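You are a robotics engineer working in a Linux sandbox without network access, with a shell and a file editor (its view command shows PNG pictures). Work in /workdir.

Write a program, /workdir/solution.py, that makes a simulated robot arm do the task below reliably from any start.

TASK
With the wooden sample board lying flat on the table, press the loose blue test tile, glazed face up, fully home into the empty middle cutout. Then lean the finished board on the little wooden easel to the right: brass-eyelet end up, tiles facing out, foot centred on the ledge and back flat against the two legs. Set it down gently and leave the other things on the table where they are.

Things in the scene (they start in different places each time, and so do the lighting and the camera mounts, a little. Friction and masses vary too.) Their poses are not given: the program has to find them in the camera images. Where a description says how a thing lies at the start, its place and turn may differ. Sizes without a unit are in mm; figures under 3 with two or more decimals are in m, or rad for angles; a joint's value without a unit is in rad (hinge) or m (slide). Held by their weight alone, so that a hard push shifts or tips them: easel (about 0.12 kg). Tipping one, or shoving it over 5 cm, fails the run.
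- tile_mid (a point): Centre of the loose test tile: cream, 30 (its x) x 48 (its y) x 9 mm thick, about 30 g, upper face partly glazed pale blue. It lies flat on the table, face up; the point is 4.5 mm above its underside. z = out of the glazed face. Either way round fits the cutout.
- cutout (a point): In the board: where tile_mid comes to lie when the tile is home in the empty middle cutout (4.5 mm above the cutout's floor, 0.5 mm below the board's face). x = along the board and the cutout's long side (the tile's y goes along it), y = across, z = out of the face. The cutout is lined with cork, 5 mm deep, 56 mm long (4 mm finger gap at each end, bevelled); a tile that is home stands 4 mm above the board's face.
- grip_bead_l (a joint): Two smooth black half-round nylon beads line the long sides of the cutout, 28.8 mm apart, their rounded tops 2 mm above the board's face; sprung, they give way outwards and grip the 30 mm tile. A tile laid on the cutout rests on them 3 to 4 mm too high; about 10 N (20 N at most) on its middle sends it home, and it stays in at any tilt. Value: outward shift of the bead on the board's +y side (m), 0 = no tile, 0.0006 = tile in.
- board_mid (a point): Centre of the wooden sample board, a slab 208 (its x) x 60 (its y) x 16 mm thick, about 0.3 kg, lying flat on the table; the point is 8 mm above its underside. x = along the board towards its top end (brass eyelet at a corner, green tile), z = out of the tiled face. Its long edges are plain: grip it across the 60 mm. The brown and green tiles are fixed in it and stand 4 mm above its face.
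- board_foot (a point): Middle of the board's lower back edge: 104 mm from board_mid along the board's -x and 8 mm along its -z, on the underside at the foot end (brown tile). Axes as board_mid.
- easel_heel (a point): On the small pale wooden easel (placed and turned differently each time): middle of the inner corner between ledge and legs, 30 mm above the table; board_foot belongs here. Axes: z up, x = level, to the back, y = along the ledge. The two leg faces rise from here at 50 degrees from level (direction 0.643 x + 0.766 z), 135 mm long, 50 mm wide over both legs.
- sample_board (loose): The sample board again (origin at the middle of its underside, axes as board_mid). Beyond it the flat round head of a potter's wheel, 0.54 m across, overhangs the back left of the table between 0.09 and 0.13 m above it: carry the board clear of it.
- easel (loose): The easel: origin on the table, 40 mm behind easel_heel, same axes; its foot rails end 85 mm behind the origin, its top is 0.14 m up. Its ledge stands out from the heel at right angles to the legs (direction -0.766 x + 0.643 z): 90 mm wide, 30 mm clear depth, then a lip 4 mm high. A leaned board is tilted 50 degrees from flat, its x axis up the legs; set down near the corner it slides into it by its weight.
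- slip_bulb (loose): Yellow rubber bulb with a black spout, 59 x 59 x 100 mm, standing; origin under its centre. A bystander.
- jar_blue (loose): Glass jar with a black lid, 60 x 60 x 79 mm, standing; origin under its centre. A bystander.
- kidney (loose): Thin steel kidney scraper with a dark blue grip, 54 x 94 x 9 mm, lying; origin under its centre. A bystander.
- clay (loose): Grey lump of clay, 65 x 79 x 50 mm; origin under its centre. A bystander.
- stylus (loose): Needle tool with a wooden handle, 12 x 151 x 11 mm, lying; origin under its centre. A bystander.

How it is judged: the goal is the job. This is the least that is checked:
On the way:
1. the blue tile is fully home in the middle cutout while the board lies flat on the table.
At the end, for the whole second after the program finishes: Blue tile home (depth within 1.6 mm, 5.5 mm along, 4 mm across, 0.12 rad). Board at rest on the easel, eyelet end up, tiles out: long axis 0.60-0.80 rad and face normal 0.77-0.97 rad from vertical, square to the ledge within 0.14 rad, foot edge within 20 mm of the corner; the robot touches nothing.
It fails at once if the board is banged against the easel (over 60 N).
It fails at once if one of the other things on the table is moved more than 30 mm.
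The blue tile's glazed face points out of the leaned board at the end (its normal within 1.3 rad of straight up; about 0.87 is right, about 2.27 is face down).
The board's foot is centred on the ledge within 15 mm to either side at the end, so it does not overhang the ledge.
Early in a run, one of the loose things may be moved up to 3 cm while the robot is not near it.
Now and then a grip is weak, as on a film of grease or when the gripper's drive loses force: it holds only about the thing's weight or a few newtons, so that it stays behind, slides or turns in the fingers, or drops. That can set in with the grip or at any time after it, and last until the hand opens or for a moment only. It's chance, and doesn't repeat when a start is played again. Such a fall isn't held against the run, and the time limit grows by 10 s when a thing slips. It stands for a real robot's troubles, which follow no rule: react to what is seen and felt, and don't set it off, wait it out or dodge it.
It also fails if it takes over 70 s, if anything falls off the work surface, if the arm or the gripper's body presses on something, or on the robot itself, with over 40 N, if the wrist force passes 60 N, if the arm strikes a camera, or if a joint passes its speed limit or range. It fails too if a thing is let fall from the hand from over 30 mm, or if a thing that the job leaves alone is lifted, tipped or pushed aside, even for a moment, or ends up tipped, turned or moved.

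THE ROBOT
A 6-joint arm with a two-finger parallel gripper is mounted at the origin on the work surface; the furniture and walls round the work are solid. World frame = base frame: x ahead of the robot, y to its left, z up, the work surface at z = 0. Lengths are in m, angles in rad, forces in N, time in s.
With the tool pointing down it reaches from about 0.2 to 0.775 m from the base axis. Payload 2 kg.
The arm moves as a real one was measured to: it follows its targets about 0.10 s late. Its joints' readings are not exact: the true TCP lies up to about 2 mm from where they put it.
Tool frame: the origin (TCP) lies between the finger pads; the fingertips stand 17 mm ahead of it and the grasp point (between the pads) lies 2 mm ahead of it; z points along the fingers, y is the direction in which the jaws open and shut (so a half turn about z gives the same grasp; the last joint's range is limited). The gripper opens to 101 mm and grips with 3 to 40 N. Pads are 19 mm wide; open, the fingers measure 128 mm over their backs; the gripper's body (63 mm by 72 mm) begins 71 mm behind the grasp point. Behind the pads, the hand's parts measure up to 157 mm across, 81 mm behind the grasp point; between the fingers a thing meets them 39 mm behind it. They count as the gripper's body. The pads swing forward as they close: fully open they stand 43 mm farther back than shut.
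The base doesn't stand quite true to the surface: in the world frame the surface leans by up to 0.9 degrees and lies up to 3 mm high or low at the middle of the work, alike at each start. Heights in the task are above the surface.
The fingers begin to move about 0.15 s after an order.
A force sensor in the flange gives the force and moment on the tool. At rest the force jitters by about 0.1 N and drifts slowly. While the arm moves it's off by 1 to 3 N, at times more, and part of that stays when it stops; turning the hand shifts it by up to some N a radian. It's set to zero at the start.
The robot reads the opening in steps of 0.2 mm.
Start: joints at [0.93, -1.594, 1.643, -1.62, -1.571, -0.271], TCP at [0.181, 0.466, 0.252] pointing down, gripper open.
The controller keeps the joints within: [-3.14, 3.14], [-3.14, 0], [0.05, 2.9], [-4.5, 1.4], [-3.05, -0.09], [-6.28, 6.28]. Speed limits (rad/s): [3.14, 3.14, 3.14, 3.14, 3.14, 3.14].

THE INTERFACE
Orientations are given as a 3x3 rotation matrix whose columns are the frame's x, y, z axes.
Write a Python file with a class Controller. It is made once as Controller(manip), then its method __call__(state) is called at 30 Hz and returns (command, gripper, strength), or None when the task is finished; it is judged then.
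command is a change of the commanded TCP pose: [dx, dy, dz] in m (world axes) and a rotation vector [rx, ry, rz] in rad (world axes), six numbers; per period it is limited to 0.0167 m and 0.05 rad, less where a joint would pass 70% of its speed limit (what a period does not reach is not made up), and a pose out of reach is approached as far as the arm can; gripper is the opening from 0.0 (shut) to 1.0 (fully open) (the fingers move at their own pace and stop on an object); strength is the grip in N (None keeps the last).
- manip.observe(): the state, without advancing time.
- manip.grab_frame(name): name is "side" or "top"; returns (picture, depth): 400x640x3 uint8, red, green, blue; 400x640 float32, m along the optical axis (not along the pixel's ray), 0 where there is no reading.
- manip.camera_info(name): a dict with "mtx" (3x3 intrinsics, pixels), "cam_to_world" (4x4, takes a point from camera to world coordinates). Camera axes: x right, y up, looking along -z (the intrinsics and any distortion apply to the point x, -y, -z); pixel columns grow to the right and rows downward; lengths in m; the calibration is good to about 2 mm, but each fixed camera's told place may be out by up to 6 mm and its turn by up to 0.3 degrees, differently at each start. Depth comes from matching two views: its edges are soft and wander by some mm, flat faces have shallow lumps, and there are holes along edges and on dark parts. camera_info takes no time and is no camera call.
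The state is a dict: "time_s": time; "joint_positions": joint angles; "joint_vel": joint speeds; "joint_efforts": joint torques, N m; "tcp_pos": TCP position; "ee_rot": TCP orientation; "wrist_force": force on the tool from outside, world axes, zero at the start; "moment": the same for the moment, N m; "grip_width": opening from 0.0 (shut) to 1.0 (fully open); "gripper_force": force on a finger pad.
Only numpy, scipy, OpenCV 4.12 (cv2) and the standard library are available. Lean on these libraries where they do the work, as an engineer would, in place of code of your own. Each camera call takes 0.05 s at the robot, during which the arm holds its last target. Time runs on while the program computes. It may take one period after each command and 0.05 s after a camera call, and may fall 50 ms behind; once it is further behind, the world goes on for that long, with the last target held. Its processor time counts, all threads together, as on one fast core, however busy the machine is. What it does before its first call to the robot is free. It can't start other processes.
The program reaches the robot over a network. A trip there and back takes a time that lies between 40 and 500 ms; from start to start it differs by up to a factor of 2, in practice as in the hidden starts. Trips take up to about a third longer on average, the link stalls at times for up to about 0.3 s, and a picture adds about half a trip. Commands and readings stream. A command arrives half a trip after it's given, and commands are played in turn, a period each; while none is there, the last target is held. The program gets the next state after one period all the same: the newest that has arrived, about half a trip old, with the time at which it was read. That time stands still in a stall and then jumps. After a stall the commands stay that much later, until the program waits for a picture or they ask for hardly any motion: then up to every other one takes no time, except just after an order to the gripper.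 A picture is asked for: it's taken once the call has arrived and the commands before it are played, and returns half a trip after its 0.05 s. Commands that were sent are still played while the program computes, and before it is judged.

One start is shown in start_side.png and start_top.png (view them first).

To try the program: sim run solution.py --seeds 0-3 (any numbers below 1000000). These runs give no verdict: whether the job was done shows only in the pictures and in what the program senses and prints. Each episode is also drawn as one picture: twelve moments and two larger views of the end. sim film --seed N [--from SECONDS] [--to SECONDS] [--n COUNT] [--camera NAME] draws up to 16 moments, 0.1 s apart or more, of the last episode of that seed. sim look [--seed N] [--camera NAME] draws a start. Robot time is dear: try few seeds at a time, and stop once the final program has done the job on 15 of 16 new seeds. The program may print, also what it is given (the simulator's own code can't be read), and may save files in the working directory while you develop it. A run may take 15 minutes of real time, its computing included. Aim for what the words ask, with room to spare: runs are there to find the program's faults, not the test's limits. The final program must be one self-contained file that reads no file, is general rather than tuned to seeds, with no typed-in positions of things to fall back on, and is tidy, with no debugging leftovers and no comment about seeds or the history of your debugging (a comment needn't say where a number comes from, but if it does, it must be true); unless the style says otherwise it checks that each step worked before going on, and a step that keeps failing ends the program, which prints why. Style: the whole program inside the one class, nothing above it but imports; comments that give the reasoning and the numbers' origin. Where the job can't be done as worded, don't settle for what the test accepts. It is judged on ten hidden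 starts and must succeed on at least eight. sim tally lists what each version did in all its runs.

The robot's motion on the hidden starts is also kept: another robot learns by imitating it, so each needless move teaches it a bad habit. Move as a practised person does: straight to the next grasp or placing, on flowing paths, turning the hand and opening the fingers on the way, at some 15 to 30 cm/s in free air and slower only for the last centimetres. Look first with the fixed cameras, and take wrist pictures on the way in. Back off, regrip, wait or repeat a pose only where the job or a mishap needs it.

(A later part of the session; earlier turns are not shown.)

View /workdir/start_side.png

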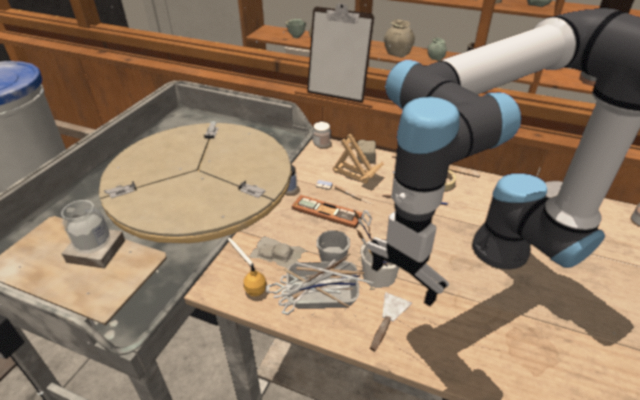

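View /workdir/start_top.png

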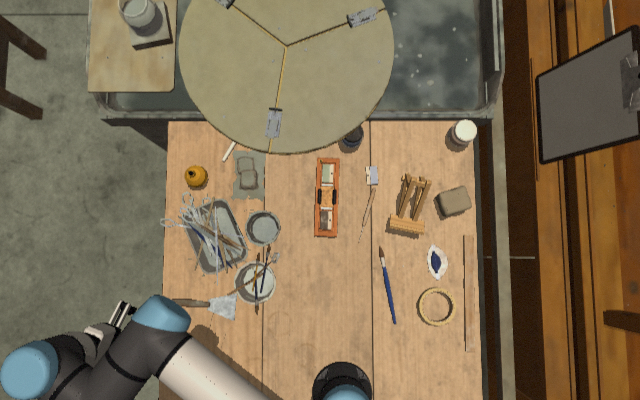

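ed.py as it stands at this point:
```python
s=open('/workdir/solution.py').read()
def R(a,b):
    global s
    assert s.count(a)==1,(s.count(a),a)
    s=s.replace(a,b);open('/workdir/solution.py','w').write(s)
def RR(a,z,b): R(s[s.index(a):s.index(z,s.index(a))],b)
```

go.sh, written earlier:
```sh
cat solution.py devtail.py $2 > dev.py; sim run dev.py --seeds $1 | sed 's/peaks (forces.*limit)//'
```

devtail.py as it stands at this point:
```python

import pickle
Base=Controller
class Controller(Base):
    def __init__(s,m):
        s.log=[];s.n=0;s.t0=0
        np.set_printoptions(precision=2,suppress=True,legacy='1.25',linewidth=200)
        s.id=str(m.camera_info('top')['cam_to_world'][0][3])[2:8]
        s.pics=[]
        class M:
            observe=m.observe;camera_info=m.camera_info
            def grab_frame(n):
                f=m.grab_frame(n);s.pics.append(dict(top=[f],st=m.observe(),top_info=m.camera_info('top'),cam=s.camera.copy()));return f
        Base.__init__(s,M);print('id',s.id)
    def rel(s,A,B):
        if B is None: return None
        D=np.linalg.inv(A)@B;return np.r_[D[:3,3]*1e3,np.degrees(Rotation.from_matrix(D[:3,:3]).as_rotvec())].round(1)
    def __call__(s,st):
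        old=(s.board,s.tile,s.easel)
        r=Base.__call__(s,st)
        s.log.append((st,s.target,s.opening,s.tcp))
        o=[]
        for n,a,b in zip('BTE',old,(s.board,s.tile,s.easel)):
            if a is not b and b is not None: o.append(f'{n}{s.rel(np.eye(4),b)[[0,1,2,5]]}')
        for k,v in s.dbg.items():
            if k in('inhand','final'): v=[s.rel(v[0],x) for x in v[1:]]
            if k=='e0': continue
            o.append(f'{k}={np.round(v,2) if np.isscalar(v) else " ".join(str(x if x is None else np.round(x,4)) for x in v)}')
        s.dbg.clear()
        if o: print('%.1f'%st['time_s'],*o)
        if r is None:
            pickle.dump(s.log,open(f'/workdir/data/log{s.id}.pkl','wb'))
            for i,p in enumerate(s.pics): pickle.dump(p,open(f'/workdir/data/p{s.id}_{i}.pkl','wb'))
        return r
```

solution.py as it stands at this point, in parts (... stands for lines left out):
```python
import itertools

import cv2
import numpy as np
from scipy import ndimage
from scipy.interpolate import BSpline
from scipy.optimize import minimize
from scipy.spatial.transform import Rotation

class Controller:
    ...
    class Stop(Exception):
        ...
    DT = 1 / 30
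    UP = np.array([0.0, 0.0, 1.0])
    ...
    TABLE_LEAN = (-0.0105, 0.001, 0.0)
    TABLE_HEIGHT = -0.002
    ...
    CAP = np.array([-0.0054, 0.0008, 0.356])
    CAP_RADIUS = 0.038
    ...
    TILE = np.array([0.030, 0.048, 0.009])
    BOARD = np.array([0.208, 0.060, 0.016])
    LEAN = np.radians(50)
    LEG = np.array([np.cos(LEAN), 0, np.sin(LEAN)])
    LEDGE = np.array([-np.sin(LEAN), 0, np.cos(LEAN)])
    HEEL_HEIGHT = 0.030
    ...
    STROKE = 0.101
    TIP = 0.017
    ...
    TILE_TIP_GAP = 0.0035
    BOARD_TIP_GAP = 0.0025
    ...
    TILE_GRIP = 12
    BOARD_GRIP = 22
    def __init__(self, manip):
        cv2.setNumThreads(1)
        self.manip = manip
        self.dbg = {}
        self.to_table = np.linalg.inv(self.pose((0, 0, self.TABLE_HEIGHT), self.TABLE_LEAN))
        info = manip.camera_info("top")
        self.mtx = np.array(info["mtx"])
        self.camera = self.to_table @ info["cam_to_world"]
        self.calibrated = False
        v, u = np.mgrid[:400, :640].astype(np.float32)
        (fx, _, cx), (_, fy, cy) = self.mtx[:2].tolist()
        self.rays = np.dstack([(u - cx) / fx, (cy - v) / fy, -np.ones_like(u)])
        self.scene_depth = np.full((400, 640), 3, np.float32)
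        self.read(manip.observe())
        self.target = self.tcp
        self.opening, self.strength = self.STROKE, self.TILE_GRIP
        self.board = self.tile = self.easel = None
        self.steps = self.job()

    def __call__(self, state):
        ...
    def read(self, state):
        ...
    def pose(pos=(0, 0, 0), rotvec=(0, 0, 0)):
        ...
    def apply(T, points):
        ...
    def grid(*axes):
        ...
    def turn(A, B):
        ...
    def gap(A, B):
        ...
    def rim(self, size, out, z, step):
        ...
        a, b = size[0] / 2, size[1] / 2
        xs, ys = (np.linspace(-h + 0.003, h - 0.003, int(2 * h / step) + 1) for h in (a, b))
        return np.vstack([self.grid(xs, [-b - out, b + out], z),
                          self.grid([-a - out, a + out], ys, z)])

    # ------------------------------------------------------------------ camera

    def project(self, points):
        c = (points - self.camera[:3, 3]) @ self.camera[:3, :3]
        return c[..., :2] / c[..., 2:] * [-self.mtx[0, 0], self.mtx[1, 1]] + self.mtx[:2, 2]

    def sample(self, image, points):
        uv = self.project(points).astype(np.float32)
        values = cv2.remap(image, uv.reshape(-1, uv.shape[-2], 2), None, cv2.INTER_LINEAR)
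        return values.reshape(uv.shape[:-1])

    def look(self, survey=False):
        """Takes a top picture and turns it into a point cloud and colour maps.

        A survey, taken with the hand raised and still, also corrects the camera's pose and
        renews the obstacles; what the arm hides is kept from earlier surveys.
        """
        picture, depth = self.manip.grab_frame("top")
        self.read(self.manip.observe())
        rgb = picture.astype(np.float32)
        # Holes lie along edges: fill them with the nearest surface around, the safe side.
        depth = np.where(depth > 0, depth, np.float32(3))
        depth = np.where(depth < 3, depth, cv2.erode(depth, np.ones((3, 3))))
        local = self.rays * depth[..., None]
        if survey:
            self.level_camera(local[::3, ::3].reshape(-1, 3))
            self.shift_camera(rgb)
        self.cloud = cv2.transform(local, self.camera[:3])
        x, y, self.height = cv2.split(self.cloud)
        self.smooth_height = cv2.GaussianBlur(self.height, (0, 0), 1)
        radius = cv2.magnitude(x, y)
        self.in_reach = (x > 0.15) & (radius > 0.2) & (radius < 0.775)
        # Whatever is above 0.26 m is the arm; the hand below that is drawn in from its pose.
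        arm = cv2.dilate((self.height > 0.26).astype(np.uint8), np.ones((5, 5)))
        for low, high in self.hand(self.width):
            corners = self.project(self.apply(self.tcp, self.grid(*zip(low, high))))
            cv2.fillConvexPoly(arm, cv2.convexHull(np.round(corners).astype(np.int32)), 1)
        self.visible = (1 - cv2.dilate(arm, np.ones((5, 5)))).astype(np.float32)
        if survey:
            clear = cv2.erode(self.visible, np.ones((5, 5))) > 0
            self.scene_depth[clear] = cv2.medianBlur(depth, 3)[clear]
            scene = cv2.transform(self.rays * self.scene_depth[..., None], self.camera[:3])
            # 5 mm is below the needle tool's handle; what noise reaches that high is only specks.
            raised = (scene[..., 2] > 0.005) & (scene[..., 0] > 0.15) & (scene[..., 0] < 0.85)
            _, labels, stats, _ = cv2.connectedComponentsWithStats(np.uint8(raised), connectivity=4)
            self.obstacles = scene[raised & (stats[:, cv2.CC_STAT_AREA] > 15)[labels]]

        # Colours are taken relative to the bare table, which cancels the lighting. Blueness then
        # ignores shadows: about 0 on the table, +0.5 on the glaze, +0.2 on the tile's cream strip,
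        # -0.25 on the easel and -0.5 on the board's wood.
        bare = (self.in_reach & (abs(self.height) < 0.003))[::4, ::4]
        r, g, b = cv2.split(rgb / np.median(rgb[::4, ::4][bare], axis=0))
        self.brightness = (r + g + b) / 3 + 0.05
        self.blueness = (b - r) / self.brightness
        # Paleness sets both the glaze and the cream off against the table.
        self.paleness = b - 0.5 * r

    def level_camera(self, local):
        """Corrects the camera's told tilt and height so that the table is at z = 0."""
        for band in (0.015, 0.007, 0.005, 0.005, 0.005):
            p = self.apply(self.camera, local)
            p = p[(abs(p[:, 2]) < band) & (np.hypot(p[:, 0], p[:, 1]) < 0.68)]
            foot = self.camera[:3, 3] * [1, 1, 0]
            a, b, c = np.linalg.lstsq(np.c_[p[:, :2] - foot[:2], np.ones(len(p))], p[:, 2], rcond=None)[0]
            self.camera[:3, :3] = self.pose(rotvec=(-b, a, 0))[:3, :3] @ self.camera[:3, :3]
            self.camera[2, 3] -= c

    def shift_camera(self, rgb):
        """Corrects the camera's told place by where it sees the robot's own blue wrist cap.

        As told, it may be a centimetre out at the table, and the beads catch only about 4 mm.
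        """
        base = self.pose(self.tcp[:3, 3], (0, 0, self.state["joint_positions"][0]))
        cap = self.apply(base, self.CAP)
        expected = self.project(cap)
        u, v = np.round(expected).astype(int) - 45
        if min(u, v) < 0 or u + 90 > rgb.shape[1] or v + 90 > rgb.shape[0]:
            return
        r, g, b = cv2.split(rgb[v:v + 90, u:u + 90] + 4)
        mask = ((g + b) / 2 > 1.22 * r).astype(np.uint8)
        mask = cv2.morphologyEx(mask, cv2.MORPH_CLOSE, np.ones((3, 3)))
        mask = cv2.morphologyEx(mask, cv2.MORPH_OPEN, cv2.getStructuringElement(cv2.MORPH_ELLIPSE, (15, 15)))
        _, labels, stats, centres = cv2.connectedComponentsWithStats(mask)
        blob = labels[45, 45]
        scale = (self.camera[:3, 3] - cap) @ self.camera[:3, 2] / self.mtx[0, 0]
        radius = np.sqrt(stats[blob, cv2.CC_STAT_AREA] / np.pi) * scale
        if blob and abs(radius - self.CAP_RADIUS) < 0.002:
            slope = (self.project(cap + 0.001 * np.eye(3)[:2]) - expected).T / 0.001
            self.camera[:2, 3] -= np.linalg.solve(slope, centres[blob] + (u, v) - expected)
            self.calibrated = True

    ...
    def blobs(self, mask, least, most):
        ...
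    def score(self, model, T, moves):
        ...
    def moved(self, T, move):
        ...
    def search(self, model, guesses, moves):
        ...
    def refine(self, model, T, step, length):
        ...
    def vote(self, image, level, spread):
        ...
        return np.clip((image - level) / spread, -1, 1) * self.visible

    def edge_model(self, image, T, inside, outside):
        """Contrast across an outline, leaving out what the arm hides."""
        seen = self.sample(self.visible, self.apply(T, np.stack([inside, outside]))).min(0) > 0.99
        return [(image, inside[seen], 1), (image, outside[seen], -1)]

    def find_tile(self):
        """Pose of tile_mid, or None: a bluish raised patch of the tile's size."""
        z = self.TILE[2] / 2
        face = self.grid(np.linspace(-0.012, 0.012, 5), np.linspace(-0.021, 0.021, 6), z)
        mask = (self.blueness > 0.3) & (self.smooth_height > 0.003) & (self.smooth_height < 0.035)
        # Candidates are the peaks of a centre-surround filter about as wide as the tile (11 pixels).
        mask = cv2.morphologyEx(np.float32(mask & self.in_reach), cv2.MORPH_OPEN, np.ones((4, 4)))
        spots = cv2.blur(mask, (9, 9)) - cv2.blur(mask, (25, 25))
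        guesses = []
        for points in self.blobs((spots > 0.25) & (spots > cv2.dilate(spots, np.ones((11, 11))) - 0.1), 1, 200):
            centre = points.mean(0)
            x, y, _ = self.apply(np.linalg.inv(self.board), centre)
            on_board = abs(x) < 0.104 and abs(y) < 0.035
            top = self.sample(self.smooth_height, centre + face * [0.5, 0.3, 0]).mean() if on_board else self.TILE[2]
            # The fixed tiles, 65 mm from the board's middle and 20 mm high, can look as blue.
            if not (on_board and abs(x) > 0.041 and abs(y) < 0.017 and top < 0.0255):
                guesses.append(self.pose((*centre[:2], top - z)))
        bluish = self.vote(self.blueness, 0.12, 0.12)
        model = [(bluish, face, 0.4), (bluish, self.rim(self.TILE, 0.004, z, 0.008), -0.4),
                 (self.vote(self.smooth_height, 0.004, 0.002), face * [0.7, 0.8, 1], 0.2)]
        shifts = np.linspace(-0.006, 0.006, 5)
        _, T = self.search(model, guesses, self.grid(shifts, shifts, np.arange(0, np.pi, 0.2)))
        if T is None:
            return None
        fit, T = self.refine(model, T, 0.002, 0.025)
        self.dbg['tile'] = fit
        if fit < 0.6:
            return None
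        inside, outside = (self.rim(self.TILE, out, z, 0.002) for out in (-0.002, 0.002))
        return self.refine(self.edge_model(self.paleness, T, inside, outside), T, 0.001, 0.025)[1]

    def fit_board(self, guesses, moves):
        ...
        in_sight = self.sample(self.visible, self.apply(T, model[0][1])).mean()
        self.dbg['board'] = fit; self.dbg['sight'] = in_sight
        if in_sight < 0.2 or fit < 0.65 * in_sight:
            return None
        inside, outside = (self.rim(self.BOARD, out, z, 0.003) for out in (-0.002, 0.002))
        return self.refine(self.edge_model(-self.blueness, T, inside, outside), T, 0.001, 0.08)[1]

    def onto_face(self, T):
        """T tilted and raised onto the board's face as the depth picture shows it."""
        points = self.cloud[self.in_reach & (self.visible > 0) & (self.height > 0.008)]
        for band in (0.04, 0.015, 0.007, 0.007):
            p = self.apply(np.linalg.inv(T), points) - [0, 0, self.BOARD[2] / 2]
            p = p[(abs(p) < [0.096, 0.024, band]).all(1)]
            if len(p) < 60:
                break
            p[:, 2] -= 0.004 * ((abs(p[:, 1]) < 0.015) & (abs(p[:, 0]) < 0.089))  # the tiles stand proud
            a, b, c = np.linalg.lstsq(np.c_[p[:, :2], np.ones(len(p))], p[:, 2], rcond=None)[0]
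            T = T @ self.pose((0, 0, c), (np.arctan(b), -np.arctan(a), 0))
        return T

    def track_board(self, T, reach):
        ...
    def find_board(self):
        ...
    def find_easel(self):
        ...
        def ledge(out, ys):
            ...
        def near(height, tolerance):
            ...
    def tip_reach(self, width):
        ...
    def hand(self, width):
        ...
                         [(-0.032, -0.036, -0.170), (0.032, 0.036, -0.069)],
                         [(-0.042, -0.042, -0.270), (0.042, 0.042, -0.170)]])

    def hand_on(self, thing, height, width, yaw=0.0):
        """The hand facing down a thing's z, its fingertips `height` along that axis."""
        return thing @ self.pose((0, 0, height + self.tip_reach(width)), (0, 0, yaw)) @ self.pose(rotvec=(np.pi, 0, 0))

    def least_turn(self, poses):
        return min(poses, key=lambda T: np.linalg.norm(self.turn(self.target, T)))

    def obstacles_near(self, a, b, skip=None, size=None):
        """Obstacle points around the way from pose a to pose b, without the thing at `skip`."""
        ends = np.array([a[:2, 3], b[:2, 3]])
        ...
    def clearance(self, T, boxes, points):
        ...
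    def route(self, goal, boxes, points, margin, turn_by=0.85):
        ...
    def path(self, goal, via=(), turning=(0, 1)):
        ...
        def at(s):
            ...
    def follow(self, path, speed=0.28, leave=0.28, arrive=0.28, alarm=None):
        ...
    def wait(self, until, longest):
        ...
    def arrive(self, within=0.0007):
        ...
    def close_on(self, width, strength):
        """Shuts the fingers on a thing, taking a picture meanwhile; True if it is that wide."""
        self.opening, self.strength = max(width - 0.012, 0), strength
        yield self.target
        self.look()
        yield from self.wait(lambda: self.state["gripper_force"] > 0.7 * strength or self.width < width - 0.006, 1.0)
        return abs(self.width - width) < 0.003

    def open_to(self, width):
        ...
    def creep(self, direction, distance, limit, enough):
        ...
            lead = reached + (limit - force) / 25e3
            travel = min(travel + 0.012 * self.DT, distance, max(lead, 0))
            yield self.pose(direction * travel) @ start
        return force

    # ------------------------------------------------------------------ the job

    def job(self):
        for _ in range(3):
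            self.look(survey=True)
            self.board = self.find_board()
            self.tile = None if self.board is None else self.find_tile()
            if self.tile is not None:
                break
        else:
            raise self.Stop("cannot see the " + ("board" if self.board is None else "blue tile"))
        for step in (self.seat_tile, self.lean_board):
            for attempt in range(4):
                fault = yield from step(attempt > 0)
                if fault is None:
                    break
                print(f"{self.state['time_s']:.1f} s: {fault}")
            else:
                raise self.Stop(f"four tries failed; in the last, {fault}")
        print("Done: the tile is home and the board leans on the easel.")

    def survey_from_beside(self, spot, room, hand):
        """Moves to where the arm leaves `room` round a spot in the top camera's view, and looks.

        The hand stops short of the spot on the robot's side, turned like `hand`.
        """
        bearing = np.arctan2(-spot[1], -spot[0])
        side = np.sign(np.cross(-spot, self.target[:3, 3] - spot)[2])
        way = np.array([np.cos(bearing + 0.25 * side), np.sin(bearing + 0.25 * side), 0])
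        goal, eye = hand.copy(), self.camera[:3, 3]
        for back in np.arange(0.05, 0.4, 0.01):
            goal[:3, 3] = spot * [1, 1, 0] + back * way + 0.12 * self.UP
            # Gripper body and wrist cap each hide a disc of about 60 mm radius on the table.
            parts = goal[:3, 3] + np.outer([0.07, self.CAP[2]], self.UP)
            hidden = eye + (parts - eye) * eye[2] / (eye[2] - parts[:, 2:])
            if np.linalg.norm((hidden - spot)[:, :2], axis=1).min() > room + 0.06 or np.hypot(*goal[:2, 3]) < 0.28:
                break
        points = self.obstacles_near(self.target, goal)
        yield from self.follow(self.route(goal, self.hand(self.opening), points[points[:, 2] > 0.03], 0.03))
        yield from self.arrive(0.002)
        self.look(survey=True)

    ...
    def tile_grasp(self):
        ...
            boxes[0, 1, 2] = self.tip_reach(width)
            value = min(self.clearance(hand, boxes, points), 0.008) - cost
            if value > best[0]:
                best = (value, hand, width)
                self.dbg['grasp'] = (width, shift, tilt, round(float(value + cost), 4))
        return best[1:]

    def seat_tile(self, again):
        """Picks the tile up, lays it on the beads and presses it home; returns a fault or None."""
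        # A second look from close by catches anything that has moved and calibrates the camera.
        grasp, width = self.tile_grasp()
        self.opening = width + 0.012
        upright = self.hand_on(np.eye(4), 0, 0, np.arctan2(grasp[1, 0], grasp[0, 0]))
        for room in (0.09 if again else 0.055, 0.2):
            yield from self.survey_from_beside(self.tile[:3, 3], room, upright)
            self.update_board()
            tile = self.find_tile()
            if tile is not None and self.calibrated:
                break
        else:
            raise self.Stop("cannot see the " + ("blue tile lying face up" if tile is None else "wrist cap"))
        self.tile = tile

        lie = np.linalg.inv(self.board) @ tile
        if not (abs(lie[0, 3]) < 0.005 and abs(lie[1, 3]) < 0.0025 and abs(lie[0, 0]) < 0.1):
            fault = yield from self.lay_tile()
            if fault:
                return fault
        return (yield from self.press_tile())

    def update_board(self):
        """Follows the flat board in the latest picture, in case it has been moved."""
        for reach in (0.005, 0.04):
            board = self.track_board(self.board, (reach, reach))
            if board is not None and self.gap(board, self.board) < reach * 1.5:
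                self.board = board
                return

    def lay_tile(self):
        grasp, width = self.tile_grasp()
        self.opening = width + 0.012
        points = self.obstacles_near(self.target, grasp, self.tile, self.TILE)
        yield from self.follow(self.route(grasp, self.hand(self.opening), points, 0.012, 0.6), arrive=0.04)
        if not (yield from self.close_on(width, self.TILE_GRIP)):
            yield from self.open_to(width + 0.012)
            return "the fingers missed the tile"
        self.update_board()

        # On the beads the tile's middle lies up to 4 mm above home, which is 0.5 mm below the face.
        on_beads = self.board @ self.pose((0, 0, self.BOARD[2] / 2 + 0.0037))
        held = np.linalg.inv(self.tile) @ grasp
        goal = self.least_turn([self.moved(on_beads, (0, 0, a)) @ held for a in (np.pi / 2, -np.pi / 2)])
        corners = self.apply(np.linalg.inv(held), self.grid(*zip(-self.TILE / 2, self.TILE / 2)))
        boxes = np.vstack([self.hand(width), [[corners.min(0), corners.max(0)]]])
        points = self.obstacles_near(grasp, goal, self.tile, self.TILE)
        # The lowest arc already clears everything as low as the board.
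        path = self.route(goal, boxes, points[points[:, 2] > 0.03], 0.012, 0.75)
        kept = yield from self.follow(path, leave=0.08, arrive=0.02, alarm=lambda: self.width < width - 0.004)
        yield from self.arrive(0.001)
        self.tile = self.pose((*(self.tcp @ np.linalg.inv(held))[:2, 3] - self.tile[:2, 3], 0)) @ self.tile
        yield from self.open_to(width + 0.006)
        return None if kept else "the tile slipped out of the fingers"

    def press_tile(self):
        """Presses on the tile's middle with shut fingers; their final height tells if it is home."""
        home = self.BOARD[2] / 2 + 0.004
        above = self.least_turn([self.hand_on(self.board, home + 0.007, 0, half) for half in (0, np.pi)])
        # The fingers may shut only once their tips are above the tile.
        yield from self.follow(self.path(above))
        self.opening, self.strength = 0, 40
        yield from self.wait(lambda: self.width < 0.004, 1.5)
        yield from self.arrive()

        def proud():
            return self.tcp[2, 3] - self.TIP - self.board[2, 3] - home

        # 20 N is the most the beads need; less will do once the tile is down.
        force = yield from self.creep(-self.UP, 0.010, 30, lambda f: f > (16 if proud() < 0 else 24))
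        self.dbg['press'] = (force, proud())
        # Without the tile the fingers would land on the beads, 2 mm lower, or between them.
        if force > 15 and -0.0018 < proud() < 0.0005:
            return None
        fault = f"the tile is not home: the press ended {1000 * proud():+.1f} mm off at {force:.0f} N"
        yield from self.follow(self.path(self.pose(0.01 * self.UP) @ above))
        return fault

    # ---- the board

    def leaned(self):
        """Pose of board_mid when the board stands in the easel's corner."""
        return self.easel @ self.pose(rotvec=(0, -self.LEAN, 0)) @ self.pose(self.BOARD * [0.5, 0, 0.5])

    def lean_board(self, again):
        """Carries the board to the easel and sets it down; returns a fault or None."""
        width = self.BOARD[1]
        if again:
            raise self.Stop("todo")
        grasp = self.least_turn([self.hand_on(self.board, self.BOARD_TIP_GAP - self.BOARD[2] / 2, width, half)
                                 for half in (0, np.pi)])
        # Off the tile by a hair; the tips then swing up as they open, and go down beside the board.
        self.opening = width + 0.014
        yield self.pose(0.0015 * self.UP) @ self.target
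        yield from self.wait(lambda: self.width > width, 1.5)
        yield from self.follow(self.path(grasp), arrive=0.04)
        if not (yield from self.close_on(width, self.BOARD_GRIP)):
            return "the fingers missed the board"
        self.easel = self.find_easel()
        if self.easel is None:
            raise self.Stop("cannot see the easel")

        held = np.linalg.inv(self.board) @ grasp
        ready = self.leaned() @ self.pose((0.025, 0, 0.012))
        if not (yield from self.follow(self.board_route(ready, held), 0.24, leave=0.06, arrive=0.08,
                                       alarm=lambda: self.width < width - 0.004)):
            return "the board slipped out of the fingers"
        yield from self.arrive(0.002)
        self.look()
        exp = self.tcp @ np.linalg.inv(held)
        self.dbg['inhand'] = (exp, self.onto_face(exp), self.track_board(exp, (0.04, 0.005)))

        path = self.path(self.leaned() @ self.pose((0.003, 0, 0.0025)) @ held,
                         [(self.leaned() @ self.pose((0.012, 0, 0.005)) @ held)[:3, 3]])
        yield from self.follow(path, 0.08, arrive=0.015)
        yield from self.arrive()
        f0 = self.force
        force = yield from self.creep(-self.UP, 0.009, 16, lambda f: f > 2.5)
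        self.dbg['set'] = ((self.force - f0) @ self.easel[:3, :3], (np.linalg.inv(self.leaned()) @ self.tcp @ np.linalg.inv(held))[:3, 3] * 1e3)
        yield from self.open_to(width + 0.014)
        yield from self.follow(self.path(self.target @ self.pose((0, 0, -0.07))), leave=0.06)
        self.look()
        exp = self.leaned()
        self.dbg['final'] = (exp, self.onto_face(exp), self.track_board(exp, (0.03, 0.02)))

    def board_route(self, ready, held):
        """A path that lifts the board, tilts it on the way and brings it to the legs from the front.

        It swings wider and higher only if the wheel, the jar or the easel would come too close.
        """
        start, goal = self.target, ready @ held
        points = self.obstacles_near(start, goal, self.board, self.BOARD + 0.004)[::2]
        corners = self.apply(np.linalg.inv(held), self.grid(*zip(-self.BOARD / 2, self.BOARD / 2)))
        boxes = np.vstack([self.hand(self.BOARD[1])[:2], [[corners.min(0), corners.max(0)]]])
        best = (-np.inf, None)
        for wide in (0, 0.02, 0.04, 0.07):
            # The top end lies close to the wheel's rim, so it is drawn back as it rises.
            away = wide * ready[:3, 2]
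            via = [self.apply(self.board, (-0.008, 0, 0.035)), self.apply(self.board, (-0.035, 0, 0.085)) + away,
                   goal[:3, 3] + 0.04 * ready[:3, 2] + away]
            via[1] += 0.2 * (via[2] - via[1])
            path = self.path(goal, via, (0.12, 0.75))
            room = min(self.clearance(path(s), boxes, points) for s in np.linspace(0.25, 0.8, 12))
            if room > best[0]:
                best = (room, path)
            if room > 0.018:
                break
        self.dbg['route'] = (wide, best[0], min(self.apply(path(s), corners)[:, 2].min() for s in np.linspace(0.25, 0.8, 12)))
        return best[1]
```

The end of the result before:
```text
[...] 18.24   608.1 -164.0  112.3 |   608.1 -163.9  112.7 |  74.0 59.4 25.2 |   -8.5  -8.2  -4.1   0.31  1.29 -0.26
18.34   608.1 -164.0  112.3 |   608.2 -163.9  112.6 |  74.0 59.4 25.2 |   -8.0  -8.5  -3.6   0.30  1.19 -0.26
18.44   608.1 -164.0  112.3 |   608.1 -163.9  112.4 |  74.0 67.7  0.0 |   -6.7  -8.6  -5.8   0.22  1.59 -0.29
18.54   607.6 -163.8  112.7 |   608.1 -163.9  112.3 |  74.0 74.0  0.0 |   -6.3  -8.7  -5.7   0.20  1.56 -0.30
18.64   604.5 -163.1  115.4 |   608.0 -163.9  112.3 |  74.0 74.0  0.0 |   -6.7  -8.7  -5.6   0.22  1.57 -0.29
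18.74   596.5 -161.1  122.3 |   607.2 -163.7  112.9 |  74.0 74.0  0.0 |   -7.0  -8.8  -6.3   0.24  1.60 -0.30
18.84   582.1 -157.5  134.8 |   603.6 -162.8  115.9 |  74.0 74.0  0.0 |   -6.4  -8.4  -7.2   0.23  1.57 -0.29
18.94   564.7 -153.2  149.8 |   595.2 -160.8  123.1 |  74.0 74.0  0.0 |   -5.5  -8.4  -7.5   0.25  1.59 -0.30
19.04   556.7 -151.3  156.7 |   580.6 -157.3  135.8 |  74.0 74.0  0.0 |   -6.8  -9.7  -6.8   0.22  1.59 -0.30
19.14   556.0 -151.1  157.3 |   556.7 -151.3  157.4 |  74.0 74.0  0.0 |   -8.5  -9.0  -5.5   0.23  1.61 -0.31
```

```bash
cd /workdir; python3 - <<'E'
from ed import R,RR
import ed
R("import itertools\n","import itertools\nfrom types import SimpleNamespace\n")
RR('        info = manip.camera_info("top")','        self.scene_depth =','''        self.cameras = {name: self.make_camera(manip.camera_info(name)) for name in ("top", "side")}
        self.calibrated = False
''')
R("""        self.board = self.tile = self.easel = None
""","""        self.board = self.tile = self.easel = None
        # The same things as the side camera last saw them, with that camera's own error.
        self.side_board = self.side_tile = None
""")
RR("    def project(self","    def sample","""    def make_camera(self, info):
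        v, u = np.mgrid[:400, :640].astype(np.float32)
        (fx, _, cx), (_, fy, cy) = np.array(info["mtx"])[:2].tolist()
        return SimpleNamespace(pose=self.to_table @ info["cam_to_world"], focal=(-fx, fy), centre=(cx, cy),
                               rays=np.dstack([(u - cx) / fx, (cy - v) / fy, -np.ones_like(u)]))

    def project(self, points):
        c = (points - self.camera.pose[:3, 3]) @ self.camera.pose[:3, :3]
        return c[..., :2] / c[..., 2:] * self.camera.focal + self.camera.centre

""")
RR("    def look(self","        self.read(self.manip",'''    def look(self, name, survey=False):
        """Takes a picture and turns it into the point cloud and colour maps the finders use.

        A survey, taken from the top with the hand raised and still, also corrects the camera's
        pose and renews the obstacles; what the arm hides is kept from earlier surveys.
        """
        self.camera = self.cameras[name]
        picture, depth = self.manip.grab_frame(name)
''')
s=ed.s.replace("self.rays","self.camera.rays").replace("self.camera[","self.camera.pose[").replace("self.apply(self.camera,","self.apply(self.camera.pose,").replace("self.mtx[0, 0]","self.camera.focal[1]")
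ed.s=s
R("""            self.camera.pose[:2, 3] -= np.linalg.solve(slope, centres[blob] + (u, v) - expected)
""","""            error = np.linalg.solve(slope, centres[blob] + (u, v) - expected)
            for T in (self.camera.pose, self.board, self.tile, self.easel):
                if T is not None:
                    T[:2, 3] -= error
""")
R("""        if min(u, v) < 0 or""","""        if self.tcp[2, 2] > -0.999 or min(u, v) < 0 or""")
RR("    def find_tile(self)","    def onto_face",'''    def fit_tile(self, guesses, moves, needed=0.6):
        """Pose of tile_mid, or None: a raised bluish patch of the tile's size with none around it."""
        z = self.TILE[2] / 2
        face = self.grid(np.linspace(-0.012, 0.012, 4), np.linspace(-0.021, 0.021, 5), z)
        bluish = self.vote(self.blueness, 0.12, 0.12)
        model = [(bluish, face, 0.4), (bluish, self.rim(self.TILE, 0.005, z, 0.01), -0.4),
                 (self.vote(self.smooth_height, 0.004, 0.002), face[::3] * [0.7, 0.8, 1], 0.2)]
        _, T = self.search(model, guesses, moves)
        if T is None:
            return None
        fit, T = self.refine(model, T, 0.002, 0.025)
        self.dbg['tile%d'%len(self.dbg)] = fit
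        if fit < needed:
            return None
        inside, outside = (self.rim(self.TILE, out, z, 0.002) for out in (-0.002, 0.002))
        return self.refine(self.edge_model(self.paleness, T, inside, outside), T, 0.001, 0.025)[1]

    def find_tile(self):
        """The loose tile lying face up anywhere on the table or on the board, or None."""
        mask = (self.blueness > 0.3) & (self.smooth_height > 0.003) & (self.smooth_height < 0.035)
        mask = cv2.morphologyEx(np.float32(mask & self.in_reach), cv2.MORPH_OPEN, np.ones((4, 4)))
        # Candidates are the peaks of a centre-surround filter about as wide as the tile (11 pixels).
        spots = cv2.blur(mask, (9, 9)) - cv2.blur(mask, (25, 25))
        middle = self.grid([-0.005, 0, 0.005], [-0.005, 0, 0.005], 0)
        guesses = []
        for points in self.blobs((spots > 0.25) & (spots > cv2.dilate(spots, np.ones((11, 11))) - 0.1), 1, 200):
            centre = points.mean(0)
            x, y, _ = self.apply(np.linalg.inv(self.board), centre)
            on_board = abs(x) < 0.104 and abs(y) < 0.035
            top = self.sample(self.smooth_height, centre + middle).mean() if on_board else self.TILE[2]
            # The fixed tiles, 65 mm from the board's middle and 20 mm high, can look as blue.
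            if not (on_board and abs(x) > 0.041 and abs(y) < 0.017 and top < 0.0255):
                guesses.append(self.pose((*centre[:2], top - self.TILE[2] / 2)))
        shifts = np.linspace(-0.006, 0.006, 4)
        return self.fit_tile(guesses, self.grid(shifts, shifts, np.arange(0, np.pi, 0.26)))

    def track_tile(self, T, reach):
        """The tile within `reach` of T. The bar is low enough for the blurred side view."""
        shifts = np.arange(-reach, reach + 0.001, 0.005)
        return self.fit_tile([T], self.grid(shifts, shifts, [-0.3, 0, 0.3]), 0.45)

    def fit_board(self, guesses, moves):
        """Pose of board_mid, or None: a frame of brown wood with none outside it or on its tiles."""
        z = self.BOARD[2] / 2
        eye = self.apply(np.linalg.inv(guesses[0]), self.camera.pose[:3, 3])

        def outline(out, step):
            # Where an edge face is in view, the outline is that face's lower edge.
            p = self.rim(self.BOARD, out, z, step)
            normal = np.sign(self.rim(self.BOARD, out + 1, z, step) - p)
            p[((eye - p) * normal).sum(1) > 0, 2] = -z
            return p

        wood = self.vote(-self.blueness, 0.2, 0.15)
        frame = self.rim(self.BOARD, -0.004, z, 0.02)
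        model = [(wood, frame, 0.5), (wood, outline(0.006, 0.02), -0.3),
                 (wood, self.grid([-0.08, -0.065, -0.05, 0.05, 0.065, 0.08], 0.003, z + 0.004), -0.2)]
        _, T = self.search(model, guesses, moves)
        fit, T = self.refine(model, T, 0.003, 0.08)
        in_sight = self.sample(self.visible, self.apply(T, frame)).mean()
        self.dbg['board%d'%len(self.dbg)] = (round(float(fit),2),round(float(in_sight),2))
        if in_sight < 0.25 or fit < 0.6 * in_sight:
            return None
        edges = self.edge_model(-self.blueness, T, outline(-0.002, 0.003), outline(0.002, 0.003))
        return self.refine(edges, T, 0.001, 0.08)[1]

''')
R('''        """Shuts the fingers on a thing, taking a picture meanwhile; True if it is that wide."""
        self.opening, self.strength = max(width - 0.012, 0), strength
        yield self.target
        self.look()
        yield from self.wait(lambda: self.state["gripper_force"] > 0.7 * strength or self.width < width - 0.006, 1.0)
''','''        """Shuts the fingers on a thing; True if they stop at its width."""
        self.opening, self.strength = width - 0.012, strength
        yield from self.wait(lambda: self.state["gripper_force"] > 0.7 * strength or self.width < width - 0.006, 1.2)
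''')
RR("    def job(self)","        for step in",'''    def job(self):
        if not any(self.survey() for _ in range(3)):
            raise self.Stop("cannot see the " + ("board" if self.board is None else "blue tile"))
''')
RR("    def survey_from_beside","        bearing",'''    def survey(self):
        """Finds board and tile from the top and notes how they look from the side; True if found."""
        self.look("top", survey=True)
        board = self.find_board() if self.board is None else self.track_board(self.board, (0.04, 0.04))
        if board is None:
            return False
        self.board = board
        tile = self.find_tile()
        if tile is None:
            return False
        self.tile = tile
        self.look("side")
        self.side_tile = self.track_tile(tile, 0.03)
        self.side_board = self.track_board(board, (0.02, 0.03))
        return True

    def followed(self, T, before, now):
        """T after the motion between two side sightings; what is within their noise is ignored."""
        if before is None or now is None:
            return T
        self.dbg['moved%d'%len(self.dbg)] = (before, now)
        if self.gap(before, now) < 0.002 and np.linalg.norm(self.turn(before, now)) < 0.07:
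            return T
        return T @ np.linalg.inv(before) @ now

    def stand_aside(self, spot, room):
        """Draws the hand back, upright, until the top camera sees `room` around a spot."""
''')
R("        goal, eye = hand.copy(), self.camera.pose[:3, 3]\n","        goal, eye = self.upright(self.target), self.cameras[\"top\"].pose[:3, 3]\n")
R('''        side = np.sign(np.cross(-spot, self.target[:3, 3] - spot)[2])
        way = np.array([np.cos(bearing + 0.25 * side), np.sin(bearing + 0.25 * side), 0])
''','''        way = np.array([np.cos(bearing), np.sin(bearing), 0])
''')
R('''        yield from self.arrive(0.002)
        self.look(survey=True)
''','''        yield from self.arrive(0.002)
''')
R("    def least_turn",'''    def upright(self, hand):
        """The hand in the same place and heading, pointing straight down."""
        return self.pose(hand[:3, 3], (0, 0, np.arctan2(-hand[0, 1], hand[1, 1]))) @ self.pose(rotvec=(0, np.pi, 0))

    def least_turn''')
RR("    def seat_tile","    def press_tile",'''    def seat_tile(self, again):
        """Picks the tile up, lays it on the beads and presses it home; returns a fault or None."""
        if again:
            for room in (0.07, 0.2):
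                yield from self.stand_aside(self.tile[:3, 3], room)
                if self.survey():
                    break
            else:
                raise self.Stop("cannot see the board and the blue tile lying face up")
        lie = np.linalg.inv(self.board) @ self.tile
        if not (abs(lie[0, 3]) < 0.005 and abs(lie[1, 3]) < 0.0025 and abs(lie[0, 0]) < 0.1):
            fault = (yield from self.reach_tile()) or (yield from self.lay_tile())
            if fault:
                return fault
        return (yield from self.press_tile())

    def reach_tile(self):
        """Brings the open hand over the tile and takes the last look before gripping it."""
        grasp, width = self.tile_grasp()
        self.opening = width + 0.012
        over = self.upright(grasp @ self.pose((0, 0, -0.05)))
        points = self.obstacles_near(self.target, over)
        points = points[points[:, 2] > 0.03]
        while self.clearance(over, self.hand(self.opening), points) < 0.003 and over[2, 3] < 0.18:
            over[2, 3] += 0.015
        yield from self.follow(self.route(over, self.hand(self.opening), points, 0.035, 0.75), arrive=0.15)
        yield from self.arrive(0.004)

        # Sighted here, the wrist cap calibrates the top camera where it matters. The hand hides the
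        # tile from it, so the side camera tells whether the tile has been moved in the meantime.
        self.look("top", survey=True)
        if not self.calibrated:
            return "the top camera did not find the wrist cap"
        board = self.track_board(self.board, (0.035, 0.035))
        self.look("side")
        if board is not None and self.side_board is not None:
            if self.gap(board, self.board) > 0.002:
                self.side_board = self.track_board(self.side_board @ np.linalg.inv(self.board) @ board, (0, 0))
            self.board = board
        if self.side_tile is not None:
            now = self.track_tile(self.side_tile, 0.04)
            if now is None:
                return "the tile is no longer where it was"
            self.tile = self.followed(self.tile, self.side_tile, now)
        return None

    def lay_tile(self):
        """Grips the tile and lays it on the beads."""
        grasp, width = self.tile_grasp()
        self.opening = width + 0.012
        line_up = [self.apply(grasp, (0, 0, -back)) for back in (0.045, 0.025)]
        yield from self.follow(self.path(grasp, line_up, (0, 0.5)), arrive=0.03)
        if not (yield from self.close_on(width, self.TILE_GRIP)):
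            yield from self.open_to(width + 0.012)
            return "the fingers missed the tile"

        held = np.linalg.inv(self.tile) @ grasp

        def laid(height):
            # On the beads the tile's middle is up to 4 mm above home, which is 0.5 mm below the face.
            on_beads = self.board @ self.pose((0, 0, self.BOARD[2] / 2 + 0.004 + height))
            return self.least_turn([self.moved(on_beads, (0, 0, a)) @ held for a in (np.pi / 2, -np.pi / 2)])

        def slipped():
            return self.width < width - 0.004

        corners = self.apply(np.linalg.inv(held), self.grid(*zip(-self.TILE / 2, self.TILE / 2)))
        boxes = np.vstack([self.hand(width), [[corners.min(0), corners.max(0)]]])
        over = laid(0.018)
        points = self.obstacles_near(grasp, over, self.tile, self.TILE)
        # The lowest arc already clears everything as low as the board.
        path = self.route(over, boxes, points[points[:, 2] > 0.03], 0.012)
        if (yield from self.follow(path, leave=0.08, arrive=0.12, alarm=slipped)):
            if self.side_board is not None:
                self.look("side")
                self.board = self.followed(self.board, self.side_board, self.track_board(self.side_board, (0.035, 0.035)))
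            yield from self.follow(self.path(laid(0), [laid(0.018)[:3, 3], laid(0.01)[:3, 3]], (0, 0.5)),
                                   arrive=0.02, alarm=slipped)
        lost = slipped()
        self.tile = self.tcp @ np.linalg.inv(held)
        yield from self.open_to(width + 0.006)
        return "the tile slipped out of the fingers" if lost else None

''')
R('''home + 0.007, 0, half) for half in (0, np.pi)])
        # The fingers may shut only once their tips are above the tile.
        yield from self.follow(self.path(above))
        self.opening, self.strength = 0, 40
        yield from self.wait(lambda: self.width < 0.004, 1.5)
''','''home + 0.006, 0, half) for half in (0, np.pi)])
        # The fingers may shut, and the hand turn for the board, once the tips are above the tile.
        if self.gap(self.target, above) < 0.04:
            yield from self.follow(self.path(self.pose((0, 0, above[2, 3] - self.target[2, 3])) @ self.target))
        self.opening, self.strength = 0, 40
        yield from self.follow(self.path(above, [(*above[:2, 3], self.target[2, 3])]), arrive=0.04)
        yield from self.wait(lambda: self.width < 0.015, 1.5)
''')
R("self.creep(-self.UP, 0.010, 30","self.creep(-self.UP, 0.009, 30")
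RR("    def lean_board","    def board_route",'''    def lean_board(self, again):
        """Carries the board to the easel and sets it down; returns a fault or None."""
        width = self.BOARD[1]
        if again:
            yield from self.relocate_board()
        grasp = self.least_turn([self.hand_on(self.board, self.BOARD_TIP_GAP - self.BOARD[2] / 2, width, half)
                                 for half in (0, np.pi)])
        self.opening = width + 0.014
        if again:
            points = self.obstacles_near(self.target, grasp, self.board, self.BOARD)
            path = self.route(grasp, self.hand(self.opening), points, 0.015, 0.6)
        else:
            # Off the tile by a hair: the tips swing up as they open, then go down beside the board.
            yield self.pose(0.0015 * self.UP) @ self.target
            yield from self.wait(lambda: self.width > width - 0.012, 1.5)
            path = self.path(grasp)
        yield from self.follow(path, arrive=0.04)

        # The easel is looked for while the fingers shut, as late as it is still in view.
        self.opening, self.strength = width - 0.012, self.BOARD_GRIP
        yield self.target
        self.look("top")
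        easel = self.find_easel()
        self.easel = self.easel if easel is None else easel
        if self.easel is None:
            yield from self.open_to(width + 0.014)
            return "the easel is not in view"
        if not (yield from self.close_on(width, self.BOARD_GRIP)):
            yield from self.open_to(width + 0.014)
            return "the fingers missed the board"

        def slipped():
            return self.width < width - 0.004

        held = np.linalg.inv(self.board) @ grasp
        leaned = self.leaned()
        # 25 mm up the legs and 12 mm off them, the foot is well over the 4 mm lip.
        path = self.board_route(leaned @ self.pose((0.025, 0, 0.012)), held)
        if not (yield from self.follow(path, 0.24, leave=0.06, arrive=0.08, alarm=slipped)):
            yield from self.open_to(width + 0.014)
            return "the board slipped out of the fingers"
        self.look("top")
        exp = self.tcp @ np.linalg.inv(held)
        self.dbg['inhand'] = (exp, self.onto_face(exp), self.track_board(exp, (0.04, 0.005)))

        near, touch = (leaned @ self.pose(offset) @ held for offset in ((0.012, 0, 0.005), (0.0015, 0, 0.0015)))
        yield from self.follow(self.path(touch, [near[:3, 3]]), 0.08, arrive=0.015)
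        force = yield from self.creep(-self.UP, 0.008, 16, lambda f: f > 2.5)
        self.dbg['set'] = (force, (np.linalg.inv(self.leaned()) @ self.tcp @ np.linalg.inv(held))[:3, 3] * 1e3)
        yield from self.open_to(width + 0.014)
        yield from self.follow(self.path(self.target @ self.pose((0, 0, -0.07))), leave=0.06)
        self.look("top")
        self.dbg['final'] = (leaned, self.onto_face(leaned), self.track_board(leaned, (0.03, 0.02)))

    def relocate_board(self):
        """After a mishap: draws the hand out of the way and finds the board and the easel anew."""
        yield from self.stand_aside(self.tcp[:3, 3] * [1, 1, 0], 0.2)
        self.look("top", survey=True)
        self.board, easel = self.find_board(), self.find_easel()
        self.easel = self.easel if easel is None else easel
        if self.board is None:
            raise self.Stop("cannot see the board lying face up")

''')
E
sed -i "s/if k in('inhand','final'):/if k[:5] in('inhan','final','moved'):/" devtail.py
cat > caltail.py <<'E'
Dev=Controller
class Controller(Dev):
    def job(s):
        s.survey()
        yield from s.reach_tile()
        cam=s.cameras['top'].pose.copy()
        g,w=s.tile_grasp()
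        yield from s.follow(s.path(g,[s.apply(g,(0,0,-.045))]),arrive=.03)
        yield from s.close_on(w,12)
        held=np.linalg.inv(s.tile)@g
        for x,y in ((.43,-.045),(.31,.06)):
            P=s.tile.copy();P[:2,3]=x,y
            yield from s.follow(s.route(P@held,s.hand(w),s.obstacles[s.obstacles[:,2]>.03],.01),arrive=.02)
            yield from s.open_to(.062)
            w=.078-w
            g=s.least_turn([s.hand_on(P,-.001,w,(np.pi/2 if w<.04 else 0)+h) for h in (0,np.pi)])
            yield from s.follow(s.path(g,[g[:3,3]+[0,0,.03]]*2,(.3,.7)),arrive=.03)
            yield from s.close_on(w,12); yield from s.wait(lambda:0,.2); yield from s.open_to(w+.012)
            held=np.linalg.inv(P)@g
            yield from s.follow(s.path(s.pose((-.03,-.16,.12))@g,[g[:3,3]+[0,0,.12]]));yield from s.arrive()
            s.look('top');t=s.find_tile();print('TILE seen-true',(t[:3,3]-P[:3,3])*1e3,s.rel(P,t)[5])
            s.look('top',True);print('  cam shift',(s.camera.pose-cam)[:3,3]*1e3); s.board[:2,3]-=(s.camera.pose-cam)[:2,3];s.camera.pose=cam.copy()
            if y<0:
                yield from s.follow(s.path(g,[g[:3,3]+[0,0,.12]]),arrive=.03);yield from s.close_on(w,12)
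        g=s.least_turn([s.hand_on(s.board,-.0055,.06,h) for h in (0,np.pi)]);s.opening=.074;back=s.target
        yield from s.follow(s.path(g,[g[:3,3]+[0,0,.12],g[:3,3]+[0,0,.05]],(0,.5)),arrive=.03)
        yield from s.close_on(.06,22);yield from s.wait(lambda:0,.3);yield from s.open_to(.074)
        yield from s.follow(s.path(back,[g[:3,3]+[0,0,.05],g[:3,3]+[0,0,.12]],(.5,1)));yield from s.arrive()
        s.look('top');print('BOARD',s.rel(s.board,s.find_board()))
E
sh go.sh 0-3 caltail.py
```

```text
seed 0: stopped at 0.12 s: the program stopped with an error, or used up its computing time (0.12 s)
  : {'wrist_N': 0.02, 'joint_speed': 0.0}
  printed:
    Traceback (most recent call last):
      File "/workdir/dev.py", line 862, in __call__
        r=Base.__call__(s,st)
      File "/workdir/dev.py", line 72, in __call__
        target = next(self.steps)
      File "/workdir/dev.py", line 880, in job
        s.survey()
        ~~~~~~~~^^
      File "/workdir/dev.py", line 573, in survey
        self.look("top", survey=True)
        ~~~~~~~~~^^^^^^^^^^^^^^^^^^^^
      File "/workdir/dev.py", line 147, in look
        picture, depth = self.manip.grab_frame(name)
                         ~~~~~~~~~~~~~~~~~~~~~^^^^^^
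      File "/workdir/dev.py", line 855, in grab_frame
        f=m.grab_frame(n);s.pics.append(dict(top=[f],st=m.observe(),top_info=m.camera_info('top'),cam=s.camera.copy()));return f
                                                                                                      ^^^^^^^^^^^^^
    AttributeError: 'types.SimpleNamespace' object has no attribute 'copy'
    id 375815
seed 1: stopped at 0.18 s: the program stopped with an error, or used up its computing time (0.18 s)
  : {'wrist_N': 0.02, 'joint_speed': 0.0}
  printed:
    Traceback (most recent call last):
      File "/workdir/dev.py", line 862, in __call__
        r=Base.__call__(s,st)
      File "/workdir/dev.py", line 72, in __call__
        target = next(self.steps)
      File "/workdir/dev.py", line 880, in job
        s.survey()
        ~~~~~~~~^^
      File "/workdir/dev.py", line 573, in survey
        self.look("top", survey=True)
        ~~~~~~~~~^^^^^^^^^^^^^^^^^^^^
      File "/workdir/dev.py", line 147, in look
        picture, depth = self.manip.grab_frame(name)
                         ~~~~~~~~~~~~~~~~~~~~~^^^^^^
      File "/workdir/dev.py", line 855, in grab_frame
        f=m.grab_frame(n);s.pics.append(dict(top=[f],st=m.observe(),top_info=m.camera_info('top'),cam=s.camera.copy()));return f
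                                                                                                      ^^^^^^^^^^^^^
    AttributeError: 'types.SimpleNamespace' object has no attribute 'copy'
    id 375587
seed 2: stopped at 0.16 s: the program stopped with an error, or used up its computing time (0.16 s)
  : {'wrist_N': 0.02, 'joint_speed': 0.0}
  printed:
    Traceback (most recent call last):
      File "/workdir/dev.py", line 862, in __call__
        r=Base.__call__(s,st)
      File "/workdir/dev.py", line 72, in __call__
        target = next(self.steps)
      File "/workdir/dev.py", line 880, in job
        s.survey()
        ~~~~~~~~^^
      File "/workdir/dev.py", line 573, in survey
        self.look("top", survey=True)
        ~~~~~~~~~^^^^^^^^^^^^^^^^^^^^
      File "/workdir/dev.py", line 147, in look
        picture, depth = self.manip.grab_frame(name)
                         ~~~~~~~~~~~~~~~~~~~~~^^^^^^
      File "/workdir/dev.py", line 855, in grab_frame
        f=m.grab_frame(n);s.pics.append(dict(top=[f],st=m.observe(),top_info=m.camera_info('top'),cam=s.camera.copy()));return f
                                                                                                      ^^^^^^^^^^^^^
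    AttributeError: 'types.SimpleNamespace' object has no attribute 'copy'
    id 361887
seed 3: stopped at 0.16 s: the program stopped with an error, or used up its computing time (0.16 s)
  : {'wrist_N': 0.02, 'joint_speed': 0.0}
  printed:
    Traceback (most recent call last):
      File "/workdir/dev.py", line 862, in __call__
        r=Base.__call__(s,st)
      File "/workdir/dev.py", line 72, in __call__
        target = next(self.steps)
      File "/workdir/dev.py", line 880, in job
        s.survey()
        ~~~~~~~~^^
      File "/workdir/dev.py", line 573, in survey
        self.look("top", survey=True)
        ~~~~~~~~~^^^^^^^^^^^^^^^^^^^^
      File "/workdir/dev.py", line 147, in look
        picture, depth = self.manip.grab_frame(name)
                         ~~~~~~~~~~~~~~~~~~~~~^^^^^^
      File "/workdir/dev.py", line 855, in grab_frame
        f=m.grab_frame(n);s.pics.append(dict(top=[f],st=m.observe(),top_info=m.camera_info('top'),cam=s.camera.copy()));return f
                                                                                                      ^^^^^^^^^^^^^
    AttributeError: 'types.SimpleNamespace' object has no attribute 'copy'
    id 377132
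4 run
```

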